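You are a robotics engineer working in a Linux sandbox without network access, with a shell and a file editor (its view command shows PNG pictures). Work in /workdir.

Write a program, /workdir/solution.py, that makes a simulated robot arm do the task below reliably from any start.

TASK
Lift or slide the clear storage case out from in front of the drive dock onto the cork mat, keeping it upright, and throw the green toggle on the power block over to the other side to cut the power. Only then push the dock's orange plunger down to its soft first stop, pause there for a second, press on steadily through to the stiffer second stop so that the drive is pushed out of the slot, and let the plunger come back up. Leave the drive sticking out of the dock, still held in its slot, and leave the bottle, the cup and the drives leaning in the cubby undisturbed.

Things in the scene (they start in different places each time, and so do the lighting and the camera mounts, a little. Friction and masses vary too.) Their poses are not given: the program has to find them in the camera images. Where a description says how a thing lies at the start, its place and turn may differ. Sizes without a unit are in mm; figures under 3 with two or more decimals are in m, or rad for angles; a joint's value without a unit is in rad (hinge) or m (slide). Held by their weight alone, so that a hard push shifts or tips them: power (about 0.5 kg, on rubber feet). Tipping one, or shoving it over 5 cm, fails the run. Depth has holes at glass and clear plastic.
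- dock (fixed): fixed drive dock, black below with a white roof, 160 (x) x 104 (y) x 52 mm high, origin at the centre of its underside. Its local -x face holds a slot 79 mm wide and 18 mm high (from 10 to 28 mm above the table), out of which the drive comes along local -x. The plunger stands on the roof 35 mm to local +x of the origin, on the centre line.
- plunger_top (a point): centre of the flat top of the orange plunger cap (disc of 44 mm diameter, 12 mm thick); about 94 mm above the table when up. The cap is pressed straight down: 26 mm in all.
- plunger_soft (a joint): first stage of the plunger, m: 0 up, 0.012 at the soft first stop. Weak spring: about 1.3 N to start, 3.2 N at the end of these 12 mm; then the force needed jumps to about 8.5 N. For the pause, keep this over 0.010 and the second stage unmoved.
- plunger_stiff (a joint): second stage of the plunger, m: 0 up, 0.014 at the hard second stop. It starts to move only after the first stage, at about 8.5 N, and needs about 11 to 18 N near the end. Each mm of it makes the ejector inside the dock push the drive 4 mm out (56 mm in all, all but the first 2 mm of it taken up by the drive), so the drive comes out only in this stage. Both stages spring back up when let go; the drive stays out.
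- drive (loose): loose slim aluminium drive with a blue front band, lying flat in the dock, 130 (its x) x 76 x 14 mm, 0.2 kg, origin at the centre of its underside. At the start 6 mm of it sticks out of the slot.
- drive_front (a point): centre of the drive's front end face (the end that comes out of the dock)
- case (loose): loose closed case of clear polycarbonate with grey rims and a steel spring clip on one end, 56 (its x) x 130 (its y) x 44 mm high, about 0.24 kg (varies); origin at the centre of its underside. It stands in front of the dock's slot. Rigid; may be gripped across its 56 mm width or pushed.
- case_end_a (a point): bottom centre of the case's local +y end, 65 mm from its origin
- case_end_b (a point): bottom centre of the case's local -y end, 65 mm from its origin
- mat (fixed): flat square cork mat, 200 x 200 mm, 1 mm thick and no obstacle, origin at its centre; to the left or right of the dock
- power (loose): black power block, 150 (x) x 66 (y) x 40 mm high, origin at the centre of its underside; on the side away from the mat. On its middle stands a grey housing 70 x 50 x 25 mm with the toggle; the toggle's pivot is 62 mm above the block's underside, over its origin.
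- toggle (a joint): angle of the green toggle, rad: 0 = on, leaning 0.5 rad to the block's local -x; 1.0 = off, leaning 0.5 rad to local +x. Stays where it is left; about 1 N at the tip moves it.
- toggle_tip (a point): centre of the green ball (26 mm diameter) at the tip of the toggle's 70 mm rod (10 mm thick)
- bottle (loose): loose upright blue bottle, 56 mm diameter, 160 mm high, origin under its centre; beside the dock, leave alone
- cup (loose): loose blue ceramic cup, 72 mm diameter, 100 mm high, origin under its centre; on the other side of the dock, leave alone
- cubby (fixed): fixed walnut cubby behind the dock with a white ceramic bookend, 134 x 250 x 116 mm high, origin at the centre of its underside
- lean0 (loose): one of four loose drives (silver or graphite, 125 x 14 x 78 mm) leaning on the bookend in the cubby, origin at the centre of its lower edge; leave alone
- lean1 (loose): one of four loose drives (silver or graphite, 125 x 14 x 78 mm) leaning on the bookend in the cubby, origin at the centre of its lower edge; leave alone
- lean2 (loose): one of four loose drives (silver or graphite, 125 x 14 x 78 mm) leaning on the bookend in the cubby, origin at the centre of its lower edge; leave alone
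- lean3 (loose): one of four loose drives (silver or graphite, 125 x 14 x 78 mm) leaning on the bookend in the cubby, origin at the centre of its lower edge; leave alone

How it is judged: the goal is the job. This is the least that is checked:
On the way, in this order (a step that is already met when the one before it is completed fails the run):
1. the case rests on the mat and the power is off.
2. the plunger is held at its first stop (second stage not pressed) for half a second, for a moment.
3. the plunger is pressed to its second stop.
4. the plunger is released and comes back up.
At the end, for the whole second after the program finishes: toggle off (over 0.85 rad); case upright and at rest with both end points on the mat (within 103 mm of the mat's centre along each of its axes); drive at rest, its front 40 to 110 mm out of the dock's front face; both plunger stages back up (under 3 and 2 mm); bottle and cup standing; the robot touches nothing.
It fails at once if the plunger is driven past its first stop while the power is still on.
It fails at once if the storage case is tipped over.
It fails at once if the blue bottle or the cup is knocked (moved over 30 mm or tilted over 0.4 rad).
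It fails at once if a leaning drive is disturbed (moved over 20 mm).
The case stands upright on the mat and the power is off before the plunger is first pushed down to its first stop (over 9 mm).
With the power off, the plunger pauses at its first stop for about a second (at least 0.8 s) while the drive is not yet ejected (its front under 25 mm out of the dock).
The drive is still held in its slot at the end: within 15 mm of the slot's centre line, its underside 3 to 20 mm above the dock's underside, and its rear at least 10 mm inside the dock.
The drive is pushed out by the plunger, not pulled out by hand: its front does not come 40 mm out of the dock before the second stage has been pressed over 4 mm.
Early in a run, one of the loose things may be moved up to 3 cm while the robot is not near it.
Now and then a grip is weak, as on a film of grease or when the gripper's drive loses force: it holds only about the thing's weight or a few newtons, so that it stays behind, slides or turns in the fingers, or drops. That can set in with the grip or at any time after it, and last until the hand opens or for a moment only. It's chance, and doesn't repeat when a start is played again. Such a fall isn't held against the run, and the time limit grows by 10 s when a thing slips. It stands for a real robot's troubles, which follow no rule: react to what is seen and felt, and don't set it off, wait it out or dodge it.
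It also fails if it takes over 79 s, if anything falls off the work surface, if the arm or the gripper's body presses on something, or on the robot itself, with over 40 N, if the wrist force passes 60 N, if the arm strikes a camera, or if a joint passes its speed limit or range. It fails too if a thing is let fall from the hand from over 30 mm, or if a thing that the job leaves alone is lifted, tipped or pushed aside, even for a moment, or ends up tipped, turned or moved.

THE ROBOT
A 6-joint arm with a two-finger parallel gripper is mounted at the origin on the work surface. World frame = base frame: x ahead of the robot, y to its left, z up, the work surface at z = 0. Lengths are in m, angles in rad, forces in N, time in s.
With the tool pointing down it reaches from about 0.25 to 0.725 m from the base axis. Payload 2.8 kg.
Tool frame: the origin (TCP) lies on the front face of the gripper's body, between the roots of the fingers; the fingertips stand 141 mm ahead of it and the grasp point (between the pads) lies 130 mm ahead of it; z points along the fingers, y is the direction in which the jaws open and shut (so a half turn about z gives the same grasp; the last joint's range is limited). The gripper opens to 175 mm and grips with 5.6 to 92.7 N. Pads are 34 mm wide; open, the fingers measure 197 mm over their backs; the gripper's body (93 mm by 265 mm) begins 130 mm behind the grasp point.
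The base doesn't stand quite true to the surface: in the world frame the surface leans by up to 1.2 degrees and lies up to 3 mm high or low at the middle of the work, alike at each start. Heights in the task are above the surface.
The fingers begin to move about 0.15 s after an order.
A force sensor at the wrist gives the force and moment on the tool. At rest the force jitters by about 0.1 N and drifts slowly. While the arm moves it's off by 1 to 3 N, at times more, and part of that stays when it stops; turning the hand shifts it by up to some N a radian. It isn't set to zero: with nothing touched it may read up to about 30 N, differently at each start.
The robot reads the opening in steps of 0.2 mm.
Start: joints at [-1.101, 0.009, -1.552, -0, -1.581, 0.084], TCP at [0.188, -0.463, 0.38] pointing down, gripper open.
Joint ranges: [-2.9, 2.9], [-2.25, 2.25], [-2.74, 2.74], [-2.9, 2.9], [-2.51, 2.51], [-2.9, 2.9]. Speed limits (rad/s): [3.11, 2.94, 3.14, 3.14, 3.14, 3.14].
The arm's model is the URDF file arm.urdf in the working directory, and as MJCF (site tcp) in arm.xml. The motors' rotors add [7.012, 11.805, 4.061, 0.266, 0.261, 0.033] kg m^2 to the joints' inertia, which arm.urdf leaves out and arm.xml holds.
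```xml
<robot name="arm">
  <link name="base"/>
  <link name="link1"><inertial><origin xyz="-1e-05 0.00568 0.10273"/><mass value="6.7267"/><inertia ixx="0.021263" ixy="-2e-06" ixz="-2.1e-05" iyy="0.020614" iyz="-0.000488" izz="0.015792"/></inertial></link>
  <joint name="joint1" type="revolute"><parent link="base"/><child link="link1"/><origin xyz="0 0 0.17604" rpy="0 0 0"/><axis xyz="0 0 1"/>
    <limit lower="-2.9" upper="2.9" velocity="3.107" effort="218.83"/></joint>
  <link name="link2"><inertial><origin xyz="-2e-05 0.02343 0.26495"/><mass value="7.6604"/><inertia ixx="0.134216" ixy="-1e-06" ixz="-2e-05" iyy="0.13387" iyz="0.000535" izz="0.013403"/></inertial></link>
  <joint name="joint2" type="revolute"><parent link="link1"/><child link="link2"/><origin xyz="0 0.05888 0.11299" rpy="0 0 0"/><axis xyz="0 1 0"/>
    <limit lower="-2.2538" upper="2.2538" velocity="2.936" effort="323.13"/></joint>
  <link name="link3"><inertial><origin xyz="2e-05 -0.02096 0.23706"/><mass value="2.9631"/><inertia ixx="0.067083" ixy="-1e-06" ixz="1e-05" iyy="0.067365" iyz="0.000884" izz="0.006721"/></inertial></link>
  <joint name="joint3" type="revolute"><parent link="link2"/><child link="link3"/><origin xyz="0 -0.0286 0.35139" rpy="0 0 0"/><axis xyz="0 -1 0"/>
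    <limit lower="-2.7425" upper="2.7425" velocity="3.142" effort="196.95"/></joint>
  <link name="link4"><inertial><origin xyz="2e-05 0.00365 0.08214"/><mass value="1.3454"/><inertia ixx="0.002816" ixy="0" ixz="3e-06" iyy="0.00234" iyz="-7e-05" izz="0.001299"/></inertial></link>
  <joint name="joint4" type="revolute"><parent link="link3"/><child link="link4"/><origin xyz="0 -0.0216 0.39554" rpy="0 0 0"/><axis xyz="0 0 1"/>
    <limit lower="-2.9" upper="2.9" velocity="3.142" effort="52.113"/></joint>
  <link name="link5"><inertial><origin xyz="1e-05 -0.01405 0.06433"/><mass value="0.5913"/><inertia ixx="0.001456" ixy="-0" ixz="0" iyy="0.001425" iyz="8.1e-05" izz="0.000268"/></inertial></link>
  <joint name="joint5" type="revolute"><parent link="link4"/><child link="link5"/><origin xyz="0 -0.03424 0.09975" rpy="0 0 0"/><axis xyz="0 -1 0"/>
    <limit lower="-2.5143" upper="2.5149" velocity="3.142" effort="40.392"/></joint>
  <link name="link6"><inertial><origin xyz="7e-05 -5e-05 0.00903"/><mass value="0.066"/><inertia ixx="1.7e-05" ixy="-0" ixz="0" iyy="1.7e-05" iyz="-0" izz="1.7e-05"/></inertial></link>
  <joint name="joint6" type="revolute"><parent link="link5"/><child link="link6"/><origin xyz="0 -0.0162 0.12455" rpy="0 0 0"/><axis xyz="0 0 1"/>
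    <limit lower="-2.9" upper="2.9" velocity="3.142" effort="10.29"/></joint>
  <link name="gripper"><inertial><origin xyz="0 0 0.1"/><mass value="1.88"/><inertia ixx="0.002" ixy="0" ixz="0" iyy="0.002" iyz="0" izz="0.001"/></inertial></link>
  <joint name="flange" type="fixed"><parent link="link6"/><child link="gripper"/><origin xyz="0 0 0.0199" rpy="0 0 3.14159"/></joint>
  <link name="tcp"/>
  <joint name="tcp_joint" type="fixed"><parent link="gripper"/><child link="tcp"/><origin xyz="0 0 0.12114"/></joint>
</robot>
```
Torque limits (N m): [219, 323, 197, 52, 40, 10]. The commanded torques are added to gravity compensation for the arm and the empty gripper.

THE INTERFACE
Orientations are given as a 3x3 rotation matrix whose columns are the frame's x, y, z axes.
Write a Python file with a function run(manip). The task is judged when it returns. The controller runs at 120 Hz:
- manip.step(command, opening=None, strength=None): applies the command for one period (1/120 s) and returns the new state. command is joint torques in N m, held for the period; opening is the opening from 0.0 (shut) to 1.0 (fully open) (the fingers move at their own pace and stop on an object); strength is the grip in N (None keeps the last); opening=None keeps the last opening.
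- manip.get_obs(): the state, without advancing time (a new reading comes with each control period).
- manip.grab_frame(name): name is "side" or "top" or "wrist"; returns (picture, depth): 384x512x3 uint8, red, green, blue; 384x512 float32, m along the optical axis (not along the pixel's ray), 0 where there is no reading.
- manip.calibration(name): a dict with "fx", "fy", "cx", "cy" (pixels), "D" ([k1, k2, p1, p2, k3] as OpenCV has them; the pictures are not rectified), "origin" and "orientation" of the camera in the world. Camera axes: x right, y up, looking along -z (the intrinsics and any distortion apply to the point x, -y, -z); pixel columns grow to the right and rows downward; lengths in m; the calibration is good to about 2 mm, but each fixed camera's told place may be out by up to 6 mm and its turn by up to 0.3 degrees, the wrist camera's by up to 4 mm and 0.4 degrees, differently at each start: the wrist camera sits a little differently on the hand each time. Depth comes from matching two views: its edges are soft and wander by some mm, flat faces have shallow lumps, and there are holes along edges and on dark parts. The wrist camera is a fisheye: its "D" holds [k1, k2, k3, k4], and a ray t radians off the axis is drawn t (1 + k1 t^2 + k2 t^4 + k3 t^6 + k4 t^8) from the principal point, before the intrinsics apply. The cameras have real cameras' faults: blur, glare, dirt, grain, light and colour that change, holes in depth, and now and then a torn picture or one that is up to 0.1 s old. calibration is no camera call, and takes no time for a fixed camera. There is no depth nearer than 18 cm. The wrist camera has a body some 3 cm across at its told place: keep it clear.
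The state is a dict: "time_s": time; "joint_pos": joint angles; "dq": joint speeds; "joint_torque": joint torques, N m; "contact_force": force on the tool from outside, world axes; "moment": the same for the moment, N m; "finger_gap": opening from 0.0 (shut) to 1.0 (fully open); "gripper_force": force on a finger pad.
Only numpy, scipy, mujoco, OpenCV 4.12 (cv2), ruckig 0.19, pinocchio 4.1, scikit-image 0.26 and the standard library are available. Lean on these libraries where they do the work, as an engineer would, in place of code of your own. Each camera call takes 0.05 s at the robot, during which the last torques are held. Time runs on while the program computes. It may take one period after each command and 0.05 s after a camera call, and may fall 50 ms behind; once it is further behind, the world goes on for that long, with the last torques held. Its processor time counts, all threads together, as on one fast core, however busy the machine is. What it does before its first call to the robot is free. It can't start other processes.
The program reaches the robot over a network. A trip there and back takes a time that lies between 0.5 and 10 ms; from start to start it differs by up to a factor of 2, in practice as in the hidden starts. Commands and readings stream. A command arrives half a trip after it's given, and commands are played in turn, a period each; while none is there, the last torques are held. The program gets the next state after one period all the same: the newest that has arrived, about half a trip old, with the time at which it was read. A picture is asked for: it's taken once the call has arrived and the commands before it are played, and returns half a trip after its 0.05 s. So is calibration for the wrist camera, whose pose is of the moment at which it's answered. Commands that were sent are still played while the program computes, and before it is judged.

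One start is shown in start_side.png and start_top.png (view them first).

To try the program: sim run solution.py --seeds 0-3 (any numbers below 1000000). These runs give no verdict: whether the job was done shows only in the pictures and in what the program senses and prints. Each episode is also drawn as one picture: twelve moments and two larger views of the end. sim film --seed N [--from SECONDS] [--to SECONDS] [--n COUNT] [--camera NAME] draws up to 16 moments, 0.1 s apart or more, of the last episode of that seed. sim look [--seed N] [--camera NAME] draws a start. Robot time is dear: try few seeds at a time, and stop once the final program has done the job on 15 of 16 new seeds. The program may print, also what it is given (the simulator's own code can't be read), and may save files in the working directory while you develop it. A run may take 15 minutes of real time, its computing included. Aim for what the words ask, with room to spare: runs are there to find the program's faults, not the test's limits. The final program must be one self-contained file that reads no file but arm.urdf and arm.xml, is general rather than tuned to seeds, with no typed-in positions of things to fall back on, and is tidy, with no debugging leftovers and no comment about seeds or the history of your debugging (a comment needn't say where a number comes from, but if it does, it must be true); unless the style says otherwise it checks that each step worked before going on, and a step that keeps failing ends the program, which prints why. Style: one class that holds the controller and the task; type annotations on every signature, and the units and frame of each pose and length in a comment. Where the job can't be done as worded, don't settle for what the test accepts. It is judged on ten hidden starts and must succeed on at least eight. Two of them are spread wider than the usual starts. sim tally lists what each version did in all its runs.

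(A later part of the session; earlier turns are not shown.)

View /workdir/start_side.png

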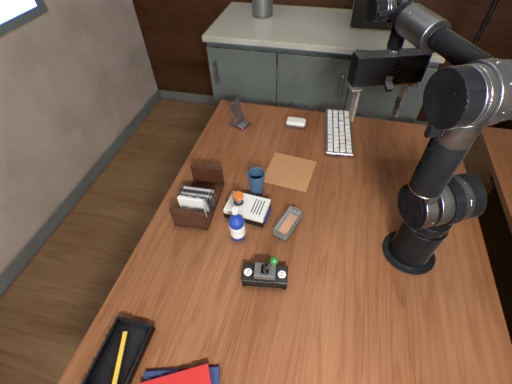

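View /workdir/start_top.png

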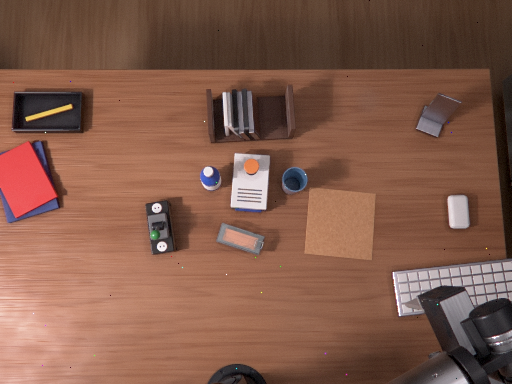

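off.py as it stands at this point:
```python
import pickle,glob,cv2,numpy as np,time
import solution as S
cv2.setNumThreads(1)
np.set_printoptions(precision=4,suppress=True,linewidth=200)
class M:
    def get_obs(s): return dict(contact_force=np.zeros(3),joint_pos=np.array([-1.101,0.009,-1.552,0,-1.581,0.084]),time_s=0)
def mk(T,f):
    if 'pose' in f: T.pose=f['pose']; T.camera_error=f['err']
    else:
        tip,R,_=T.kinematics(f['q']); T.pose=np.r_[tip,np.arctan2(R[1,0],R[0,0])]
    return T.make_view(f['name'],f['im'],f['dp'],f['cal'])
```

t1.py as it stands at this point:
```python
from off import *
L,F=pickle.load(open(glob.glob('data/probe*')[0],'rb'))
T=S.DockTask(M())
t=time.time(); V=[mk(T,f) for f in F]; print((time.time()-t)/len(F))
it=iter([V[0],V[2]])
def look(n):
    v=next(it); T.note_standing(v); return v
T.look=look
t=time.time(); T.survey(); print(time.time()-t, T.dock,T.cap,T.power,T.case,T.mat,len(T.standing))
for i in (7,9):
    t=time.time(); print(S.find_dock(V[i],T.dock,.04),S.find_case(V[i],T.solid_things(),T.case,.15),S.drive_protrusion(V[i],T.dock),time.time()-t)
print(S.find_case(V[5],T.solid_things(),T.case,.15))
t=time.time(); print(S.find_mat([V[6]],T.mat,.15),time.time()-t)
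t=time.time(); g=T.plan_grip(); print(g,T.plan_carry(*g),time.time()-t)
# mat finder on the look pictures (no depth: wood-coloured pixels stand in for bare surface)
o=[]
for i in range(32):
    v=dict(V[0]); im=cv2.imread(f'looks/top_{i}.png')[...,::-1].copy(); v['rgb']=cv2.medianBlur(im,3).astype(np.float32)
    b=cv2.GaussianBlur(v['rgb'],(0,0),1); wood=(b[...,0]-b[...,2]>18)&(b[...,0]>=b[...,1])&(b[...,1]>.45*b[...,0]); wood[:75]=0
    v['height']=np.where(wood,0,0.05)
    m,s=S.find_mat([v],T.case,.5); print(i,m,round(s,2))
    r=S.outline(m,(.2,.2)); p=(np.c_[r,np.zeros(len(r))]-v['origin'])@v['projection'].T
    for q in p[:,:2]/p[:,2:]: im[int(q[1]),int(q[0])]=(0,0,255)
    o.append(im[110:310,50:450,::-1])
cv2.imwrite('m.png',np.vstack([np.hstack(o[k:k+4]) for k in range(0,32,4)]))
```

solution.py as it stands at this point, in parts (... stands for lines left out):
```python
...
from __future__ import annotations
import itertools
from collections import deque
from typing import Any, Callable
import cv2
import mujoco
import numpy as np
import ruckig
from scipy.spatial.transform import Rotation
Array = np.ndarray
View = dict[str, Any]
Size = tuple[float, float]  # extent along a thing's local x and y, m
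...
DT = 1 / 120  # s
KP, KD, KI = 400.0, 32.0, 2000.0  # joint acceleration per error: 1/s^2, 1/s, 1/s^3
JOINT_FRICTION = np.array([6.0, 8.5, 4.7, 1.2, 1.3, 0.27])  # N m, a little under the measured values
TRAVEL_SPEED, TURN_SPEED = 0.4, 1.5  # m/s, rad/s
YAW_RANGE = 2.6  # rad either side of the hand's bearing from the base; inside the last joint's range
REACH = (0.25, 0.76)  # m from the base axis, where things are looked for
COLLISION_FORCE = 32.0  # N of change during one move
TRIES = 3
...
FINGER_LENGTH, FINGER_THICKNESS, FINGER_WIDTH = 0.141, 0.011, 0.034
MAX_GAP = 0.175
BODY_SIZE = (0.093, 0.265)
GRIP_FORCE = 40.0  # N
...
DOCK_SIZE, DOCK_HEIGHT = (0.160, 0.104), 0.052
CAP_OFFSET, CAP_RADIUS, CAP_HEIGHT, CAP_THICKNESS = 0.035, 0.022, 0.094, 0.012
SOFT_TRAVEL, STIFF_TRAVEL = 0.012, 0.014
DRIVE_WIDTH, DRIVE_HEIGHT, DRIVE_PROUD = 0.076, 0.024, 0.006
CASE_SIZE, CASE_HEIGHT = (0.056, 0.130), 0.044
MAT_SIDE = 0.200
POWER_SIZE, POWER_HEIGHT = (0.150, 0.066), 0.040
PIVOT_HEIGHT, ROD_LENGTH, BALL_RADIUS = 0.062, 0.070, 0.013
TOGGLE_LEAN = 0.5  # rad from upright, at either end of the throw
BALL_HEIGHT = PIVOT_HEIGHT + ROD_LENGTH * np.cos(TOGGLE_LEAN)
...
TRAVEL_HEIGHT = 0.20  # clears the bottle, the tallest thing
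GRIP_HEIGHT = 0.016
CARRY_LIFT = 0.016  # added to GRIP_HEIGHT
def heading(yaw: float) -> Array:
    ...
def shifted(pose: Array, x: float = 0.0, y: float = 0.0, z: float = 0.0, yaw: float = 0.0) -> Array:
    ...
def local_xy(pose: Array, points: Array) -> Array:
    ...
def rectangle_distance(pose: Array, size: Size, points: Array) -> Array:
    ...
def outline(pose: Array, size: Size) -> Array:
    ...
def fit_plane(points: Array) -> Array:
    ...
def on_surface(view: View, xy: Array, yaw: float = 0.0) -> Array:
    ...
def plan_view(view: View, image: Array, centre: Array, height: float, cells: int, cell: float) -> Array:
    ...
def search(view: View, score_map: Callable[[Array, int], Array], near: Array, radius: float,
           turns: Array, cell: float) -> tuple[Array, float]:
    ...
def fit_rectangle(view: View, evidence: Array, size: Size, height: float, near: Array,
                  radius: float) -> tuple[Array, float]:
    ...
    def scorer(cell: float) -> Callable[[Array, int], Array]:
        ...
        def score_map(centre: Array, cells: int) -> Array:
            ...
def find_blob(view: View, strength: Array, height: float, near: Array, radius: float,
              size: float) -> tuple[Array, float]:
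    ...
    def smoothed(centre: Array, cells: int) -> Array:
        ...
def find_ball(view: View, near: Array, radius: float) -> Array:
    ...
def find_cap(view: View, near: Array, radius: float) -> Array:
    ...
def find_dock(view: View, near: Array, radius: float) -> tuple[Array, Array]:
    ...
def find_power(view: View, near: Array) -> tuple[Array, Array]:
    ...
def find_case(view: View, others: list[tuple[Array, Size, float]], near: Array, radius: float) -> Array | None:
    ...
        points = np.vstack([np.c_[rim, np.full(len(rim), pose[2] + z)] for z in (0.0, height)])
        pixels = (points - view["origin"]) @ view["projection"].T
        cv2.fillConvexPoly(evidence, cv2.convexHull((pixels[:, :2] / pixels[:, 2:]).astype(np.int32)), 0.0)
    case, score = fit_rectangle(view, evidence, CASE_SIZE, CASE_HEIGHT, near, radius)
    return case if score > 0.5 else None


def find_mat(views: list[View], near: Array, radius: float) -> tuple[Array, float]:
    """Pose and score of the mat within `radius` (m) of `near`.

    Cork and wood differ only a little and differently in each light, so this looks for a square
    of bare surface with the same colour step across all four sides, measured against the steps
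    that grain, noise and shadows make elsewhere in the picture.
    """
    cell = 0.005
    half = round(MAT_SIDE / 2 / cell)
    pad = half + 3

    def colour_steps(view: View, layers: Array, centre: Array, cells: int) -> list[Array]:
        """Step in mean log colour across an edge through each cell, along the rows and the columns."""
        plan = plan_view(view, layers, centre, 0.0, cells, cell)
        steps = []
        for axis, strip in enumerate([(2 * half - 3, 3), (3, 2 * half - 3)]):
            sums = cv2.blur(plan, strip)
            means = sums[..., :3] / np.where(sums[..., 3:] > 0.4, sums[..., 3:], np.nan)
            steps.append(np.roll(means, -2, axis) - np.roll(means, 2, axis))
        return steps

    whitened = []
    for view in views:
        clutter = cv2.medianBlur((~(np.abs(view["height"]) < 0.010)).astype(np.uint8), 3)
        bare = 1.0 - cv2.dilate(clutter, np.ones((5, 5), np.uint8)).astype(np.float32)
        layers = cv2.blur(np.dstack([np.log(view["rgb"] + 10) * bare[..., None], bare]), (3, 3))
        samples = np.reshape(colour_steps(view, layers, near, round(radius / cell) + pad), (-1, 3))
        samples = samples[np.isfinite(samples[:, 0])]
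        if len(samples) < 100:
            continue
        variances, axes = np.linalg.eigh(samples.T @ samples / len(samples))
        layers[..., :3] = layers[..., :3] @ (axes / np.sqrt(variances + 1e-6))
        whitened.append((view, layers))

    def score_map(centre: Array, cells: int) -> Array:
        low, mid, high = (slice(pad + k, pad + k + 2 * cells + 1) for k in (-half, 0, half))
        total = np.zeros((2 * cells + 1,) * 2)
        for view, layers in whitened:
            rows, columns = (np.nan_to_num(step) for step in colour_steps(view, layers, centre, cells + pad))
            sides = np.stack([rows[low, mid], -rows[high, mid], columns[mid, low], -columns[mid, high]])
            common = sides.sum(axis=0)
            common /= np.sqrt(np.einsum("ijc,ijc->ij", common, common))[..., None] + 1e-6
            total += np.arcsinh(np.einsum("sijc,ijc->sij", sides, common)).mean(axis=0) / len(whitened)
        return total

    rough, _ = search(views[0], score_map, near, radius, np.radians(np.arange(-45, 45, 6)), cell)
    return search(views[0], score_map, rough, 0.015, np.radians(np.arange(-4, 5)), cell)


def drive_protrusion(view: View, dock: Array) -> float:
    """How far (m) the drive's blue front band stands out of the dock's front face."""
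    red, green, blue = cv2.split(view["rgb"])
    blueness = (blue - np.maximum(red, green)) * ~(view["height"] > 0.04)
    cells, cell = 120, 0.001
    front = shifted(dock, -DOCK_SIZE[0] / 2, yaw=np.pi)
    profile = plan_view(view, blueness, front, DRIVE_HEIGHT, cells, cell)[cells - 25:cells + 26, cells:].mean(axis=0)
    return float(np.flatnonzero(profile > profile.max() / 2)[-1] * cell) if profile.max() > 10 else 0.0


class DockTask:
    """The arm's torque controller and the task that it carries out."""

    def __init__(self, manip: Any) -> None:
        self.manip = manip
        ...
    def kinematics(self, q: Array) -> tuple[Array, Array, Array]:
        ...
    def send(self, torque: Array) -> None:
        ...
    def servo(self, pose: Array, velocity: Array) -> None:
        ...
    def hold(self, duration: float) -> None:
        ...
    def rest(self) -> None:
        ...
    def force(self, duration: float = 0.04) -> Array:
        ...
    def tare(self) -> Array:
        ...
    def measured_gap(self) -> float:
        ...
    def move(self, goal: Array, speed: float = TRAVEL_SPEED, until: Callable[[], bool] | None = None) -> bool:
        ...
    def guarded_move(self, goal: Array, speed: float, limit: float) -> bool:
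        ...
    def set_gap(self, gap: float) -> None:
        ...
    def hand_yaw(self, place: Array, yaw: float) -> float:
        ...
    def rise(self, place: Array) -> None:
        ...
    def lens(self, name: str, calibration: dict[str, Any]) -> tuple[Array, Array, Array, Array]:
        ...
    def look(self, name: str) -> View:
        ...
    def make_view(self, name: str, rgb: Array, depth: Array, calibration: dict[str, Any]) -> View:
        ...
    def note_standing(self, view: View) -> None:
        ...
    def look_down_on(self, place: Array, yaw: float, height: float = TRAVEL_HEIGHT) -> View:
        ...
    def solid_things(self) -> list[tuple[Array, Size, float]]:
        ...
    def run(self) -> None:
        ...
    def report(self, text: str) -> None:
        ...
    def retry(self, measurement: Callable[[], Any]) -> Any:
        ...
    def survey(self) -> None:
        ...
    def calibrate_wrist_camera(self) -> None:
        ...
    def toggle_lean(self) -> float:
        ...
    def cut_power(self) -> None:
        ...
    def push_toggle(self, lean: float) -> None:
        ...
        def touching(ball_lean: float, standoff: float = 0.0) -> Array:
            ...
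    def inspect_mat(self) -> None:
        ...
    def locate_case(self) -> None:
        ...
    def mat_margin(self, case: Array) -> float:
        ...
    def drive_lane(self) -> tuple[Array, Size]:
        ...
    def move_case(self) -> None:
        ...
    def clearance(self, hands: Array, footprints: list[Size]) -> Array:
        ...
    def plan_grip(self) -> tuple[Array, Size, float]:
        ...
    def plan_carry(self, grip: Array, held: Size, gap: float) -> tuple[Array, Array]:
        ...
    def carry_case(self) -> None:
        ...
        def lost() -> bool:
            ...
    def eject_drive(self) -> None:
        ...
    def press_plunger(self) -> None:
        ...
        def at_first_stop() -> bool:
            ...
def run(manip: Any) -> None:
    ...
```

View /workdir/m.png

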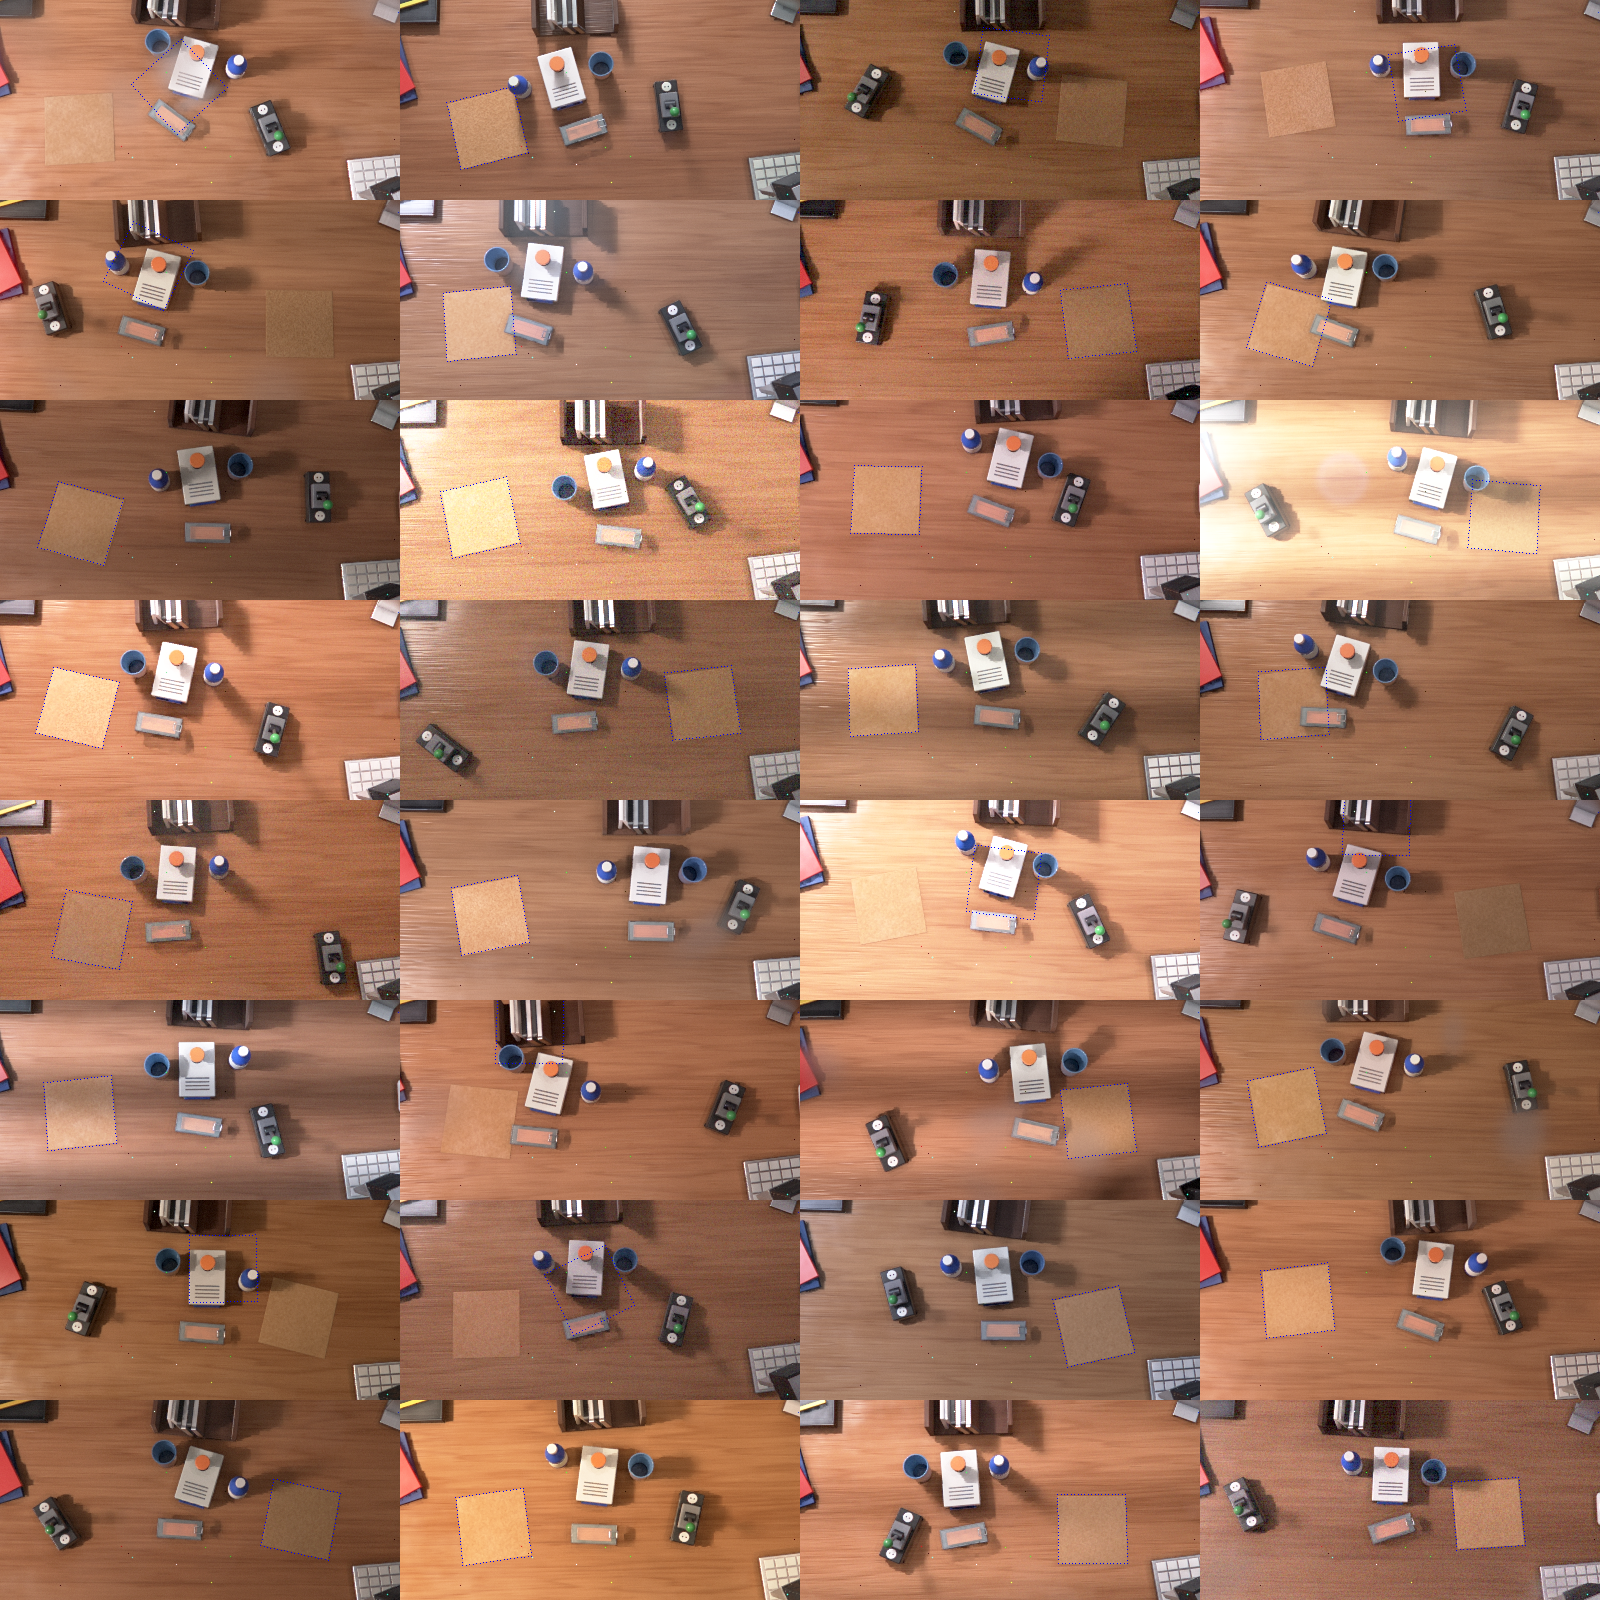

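```bash
cd /workdir; python - <<'EOF'
s=open('solution.py').read()
a=s.index('def find_mat('); b=s.index('def drive_protrusion')
s=s[:a]+'''def find_mat(views: list[View], near: Array, radius: float) -> tuple[Array, float]:
    """Pose and score of the mat within `radius` (m) of `near`.

    Cork and wood differ only a little and differently in each light, so this looks for a square
    of bare surface with the same colour step across both halves of all four sides, measured
    against the steps that grain, noise and shadows make elsewhere in the picture.
    """
    cell = 0.005
    half = round(MAT_SIDE / 2 / cell)
    pad = half + 3

    def colour_steps(plan: Array) -> list[Array]:
        """Step in mean log colour across half a side centred on each cell, along a row and a column."""
        steps = []
        for axis, strip in enumerate([(half - 1, 3), (3, half - 1)]):
            sums = cv2.blur(plan, strip)
            means = sums[..., :3] / np.where(sums[..., 3:] > 0.4, sums[..., 3:], np.nan)
            steps.append(np.roll(means, -2, axis) - np.roll(means, 2, axis))
        return steps

    def whitened_layers(view: View) -> Array:
        """Log colour, scaled so that ordinary steps have unit variance, and its weight (1 on bare surface)."""
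        clutter = cv2.medianBlur((~(np.abs(view["height"]) < 0.010)).astype(np.uint8), 3)
        bare = 1.0 - cv2.dilate(clutter, np.ones((5, 5), np.uint8)).astype(np.float32)
        layers = cv2.blur(np.dstack([np.log(view["rgb"] + 10) * bare[..., None], bare]), (3, 3))
        samples = np.reshape(colour_steps(plan_view(view, layers, near, 0.0, 80, cell)), (-1, 3))
        samples = samples[np.isfinite(samples[:, 0])]
        usual = samples
        for _ in range(4):
            variances, axes = np.linalg.eigh(usual.T @ usual / max(len(usual), 1))
            whitening = axes / np.sqrt(variances + 1e-6)
            usual = samples[np.linalg.norm(samples @ whitening, axis=1) < 3.5]
        layers[..., :3] = layers[..., :3] @ whitening
        return layers

    all_layers = [whitened_layers(view) for view in views]

    def score_map(centre: Array, cells: int) -> Array:
        def at(image: Array, row: int, column: int) -> Array:
            return image[pad + row:, pad + column:][:2 * cells + 1, :2 * cells + 1]

        scores = []
        for view, layers in zip(views, all_layers):
            plan = plan_view(view, layers, centre, 0.0, cells + pad, cell)
            rows, columns = (np.where(np.isnan(step), 0, step) for step in colour_steps(plan))
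            places = list(itertools.product((-1, 1), (-half // 2, half // 2)))
            inward = np.stack([-sign * at(rows, sign * half, along) for sign, along in places]
                              + [-sign * at(columns, along, sign * half) for sign, along in places])
            common = inward.sum(axis=0)
            common /= np.linalg.norm(common, axis=-1, keepdims=True) + 1e-6
            agreement = np.arcsinh(np.einsum("sijc,ijc->sij", inward, common)).mean(axis=0)
            scores.append(agreement * at(cv2.blur(plan[..., 3], (2 * half + 1,) * 2), 0, 0))
        return np.mean(scores, axis=0)

    rough, _ = search(views[0], score_map, near, radius, np.radians(np.arange(-45, 45, 7.5)), cell)
    return search(views[0], score_map, rough, 0.015, np.radians(np.arange(-5, 6)), cell)


'''+s[b:]
open('solution.py','w').write(s)
t=open('t1.py').read()
t=t.replace("print(i,m,round(s,2))","""
    r=S.outline(m,(.24,.24)); p=(np.c_[r,np.zeros(len(r))]-v['origin'])@v['projection'].T; h=v['height'].copy(); cv2.fillConvexPoly(h,cv2.convexHull((p[:,:2]/p[:,2:]).astype(np.int32)),.05)
    print(i,m,round(s,2),'runner-up',round(S.find_mat([dict(v,height=h)],T.case,.5)[1],2))""")
open('t1.py','w').write(t)
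EOF
OMP_NUM_THREADS=1 python t1.py
```

```text
0.03338042172518643
  0.0 s  survey: mat score 3.08
0.8292422294616699 [ 0.6168 -0.0152  0.0015 -0.2618] [ 0.6503 -0.0251  0.001   0.    ] [ 0.4395 -0.2335  0.0035  0.3796] [ 0.4641  0.0477  0.0039 -0.6545] [0.4391 0.3177 0.005  0.0524] 1532
(array([ 0.6103, -0.0166, -0.004 , -0.3011]), array([ 0.6474, -0.0273, -0.0047,  0.    ])) [ 0.4595  0.045  -0.0009 -0.6414] 0.009000000000000001 0.07853817939758301
(array([ 0.6102, -0.0166, -0.004 , -0.288 ]), array([ 0.6476, -0.0275, -0.0048,  0.    ])) [ 0.4595  0.045  -0.0009 -0.6414] 0.009000000000000001 0.07995891571044922
[ 0.463   0.0461 -0.0005 -0.6021]
(array([0.4391, 0.3177, 0.0003, 0.0524]), 2.018881320953369) 0.06877660751342773
(array([0.4641, 0.0477, 0.0199, 0.9163]), (0.13, 0.056), 0.088) (array([0.4448, 0.0529, 0.0199, 0.9163]), array([0.4391, 0.3177, 0.021 , 0.9163])) 0.13003873825073242
0 [0.4441 0.3177 0.0049 0.0524] 3.09 runner-up 2.25
1 [ 0.4442  0.296   0.0049 -1.3265] 3.6 runner-up 1.98
2 [ 0.4941 -0.2992  0.0025 -0.1309] 2.76 runner-up 1.86
3 [ 0.5309  0.2683  0.0036 -1.405 ] 2.46 runner-up 1.79
4 [ 0.4541 -0.3223  0.0031 -0.0349] 3.15 runner-up 2.25
5 [ 0.4586  0.3193  0.0047 -1.4748] 3.36 runner-up 1.87
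6 [ 0.4622 -0.3207  0.0029 -1.4573] 2.81 runner-up 1.85
7 [ 0.456   0.288   0.0047 -0.2793] 3.04 runner-up 1.87
8 [ 0.4577  0.3135  0.0047 -0.2793] 3.58 runner-up 1.63
9 [ 0.4802  0.316   0.0044 -1.3614] 2.98 runner-up 1.82
10 [ 0.5291  0.3027  0.0037 -0.0175] 3.61 runner-up 1.46
11 [ 0.4734 -0.3418  0.0027 -0.1134] 1.84 runner-up 1.81
12 [ 0.5076  0.326   0.004  -0.2269] 3.84 runner-up 2.08
13 [ 0.5144 -0.334   0.0022 -1.4573] 2.84 runner-up 1.46
14 [0.5241 0.3127 0.0038 0.0524] 3.22 runner-up 1.41
15 [ 0.5172  0.2917  0.0038 -1.3875] 2.34 runner-up 1.84
16 [ 0.439   0.278   0.0049 -0.1658] 2.77 runner-up 2.17
17 [ 0.483   0.2872  0.0043 -1.3875] 3.25 runner-up 1.81
18 [ 0.517   0.2948  0.0038 -1.3439] 2.08 runner-up 1.79
19 [ 0.4645 -0.3002  0.003  -1.4399] 3.26 runner-up 1.85
20 [ 0.494   0.3189  0.0042 -1.4573] 3.04 runner-up 1.55
21 [ 0.4647  0.32    0.0046 -0.096 ] 3.02 runner-up 2.32
22 [ 0.4622 -0.3207  0.0029 -1.4923] 3.61 runner-up 1.8
23 [ 0.5072  0.2955  0.004  -1.3701] 3.23 runner-up 2.14
24 [ 0.4737 -0.3224  0.0028 -0.2618] 3.25 runner-up 2.26
25 [0.4591 0.2977 0.0047 0.0349] 2.34 runner-up 1.45
26 [ 0.4454 -0.3078  0.0032 -1.3701] 3.08 runner-up 1.61
27 [ 0.5259  0.2677  0.0036 -1.4573] 3.32 runner-up 2.14
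28 [ 0.4675 -0.3259  0.0029 -0.2269] 3.57 runner-up 2.23
29 [ 0.449   0.2777  0.0048 -1.4224] 3.16 runner-up 2.3
30 [ 0.4341 -0.3023  0.0034  0.    ] 3.28 runner-up 2.03
31 [ 0.4841 -0.2873  0.0027  0.0698] 2.77 runner-up 2.13
```

```bash
cd /workdir; cat solution.py devtail.py > dev.py; sim run dev.py --seeds 0
```

```text
seed 0: ran (44.55 s, 0.72 s of it while the program computed)
  peaks (forces smoothed over 0.04 s; joint_speed as a share of its limit): {'wrist_N': 27.08, 'joint_speed': 0.49}
  printed:
      0.7 s  survey: mat score 3.10
      6.4 s  wrist camera corrected by [-2.4 -0.3] mm
      8.8 s  toggle at 0.09 rad
     15.9 s  toggle at 0.99 rad
     18.1 s  mat score 3.52, moved 5 mm
     19.6 s  case ends -220 mm inside the mat, -35 mm from the drive's way
       grip [0.459 0.048 0.015 0.942] (0.13, 0.056) 0.088 via [0.44  0.054 0.015 0.942] goal [0.436 0.317 0.016 0.942] mat [ 0.436  0.317 -0.     0.065]
     30.4 s  case ends 50 mm inside the mat, 175 mm from the drive's way
     37.8 s  first stop 12.6 mm down, 5.6 N
     40.1 s  second stop 15.5 mm further, 26.5 N
     42.9 s  drive 60 mm out, cap 94 mm high
     42.9 s  done
    data/run_1799218633_823.pkl
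seed 0 drawn, picture: /workdir/pics/film_2_0.png
1 run
```

View /workdir/pics/film_2_0.png

```bash
cd /workdir; cat > plot.py <<'EOF'
from off import *
import sys
def plot(series,w=1500,h=230):
    t=series[0][1]; im=np.full((h,w,3),255,np.uint8); lo=min(s[2].min() for s in series); hi=max(s[2].max() for s in series)+1e-9
    X=lambda x:(50+(x-t[0])/(t[-1]-t[0])*(w-60)); Y=lambda y:(h-20-(y-lo)/(hi-lo)*(h-30))
    for y in np.linspace(lo,hi,6): cv2.line(im,(50,int(Y(y))),(w,int(Y(y))),(220,)*3); cv2.putText(im,f'{y:.2f}',(0,int(Y(y))+4),0,.4,(0,0,0))
    for x in np.linspace(t[0],t[-1],11): cv2.putText(im,f'{x:.1f}',(int(X(x))-20,h-4),0,.4,(0,0,0))
    for k,((n,x,y),c) in enumerate(zip(series,[(0,0,255),(0,160,0),(255,0,0)])):
        cv2.polylines(im,[np.c_[X(x),Y(y)].astype(np.int32)],False,c); cv2.putText(im,n,(60+100*k,14),0,.45,c)
    return im
L,F,N=pickle.load(open(sys.argv[1],'rb')); T=S.DockTask(M()); out=[]
a=list(map(float,sys.argv[2:]))
for t0,t1 in zip(a[::2],a[1::2]):
    l=L[(L[:,0]>t0)&(L[:,0]<t1)]; t=l[:,0]; tip=np.array([T.kinematics(q)[0] for q in l[:,11:17]]); f=l[:,17:20]-l[:10,17:20].mean(0)
    out+=[plot([('p'+n,t,(tip[:,i]-tip[0,i])*1000) for i,n in enumerate('xyz')],h=170),plot([('e'+n,t,(tip[:,i]-l[:,1+i])*1000) for i,n in enumerate('xyz')],h=150),plot([('F'+n,t,f[:,i]) for i,n in enumerate('xyz')])]
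cv2.imwrite('m.png',np.vstack(out))
EOF
python plot.py data/run_*823.pkl 11 14.6 22.5 28.5 34 40.3
```

View /workdir/m.png

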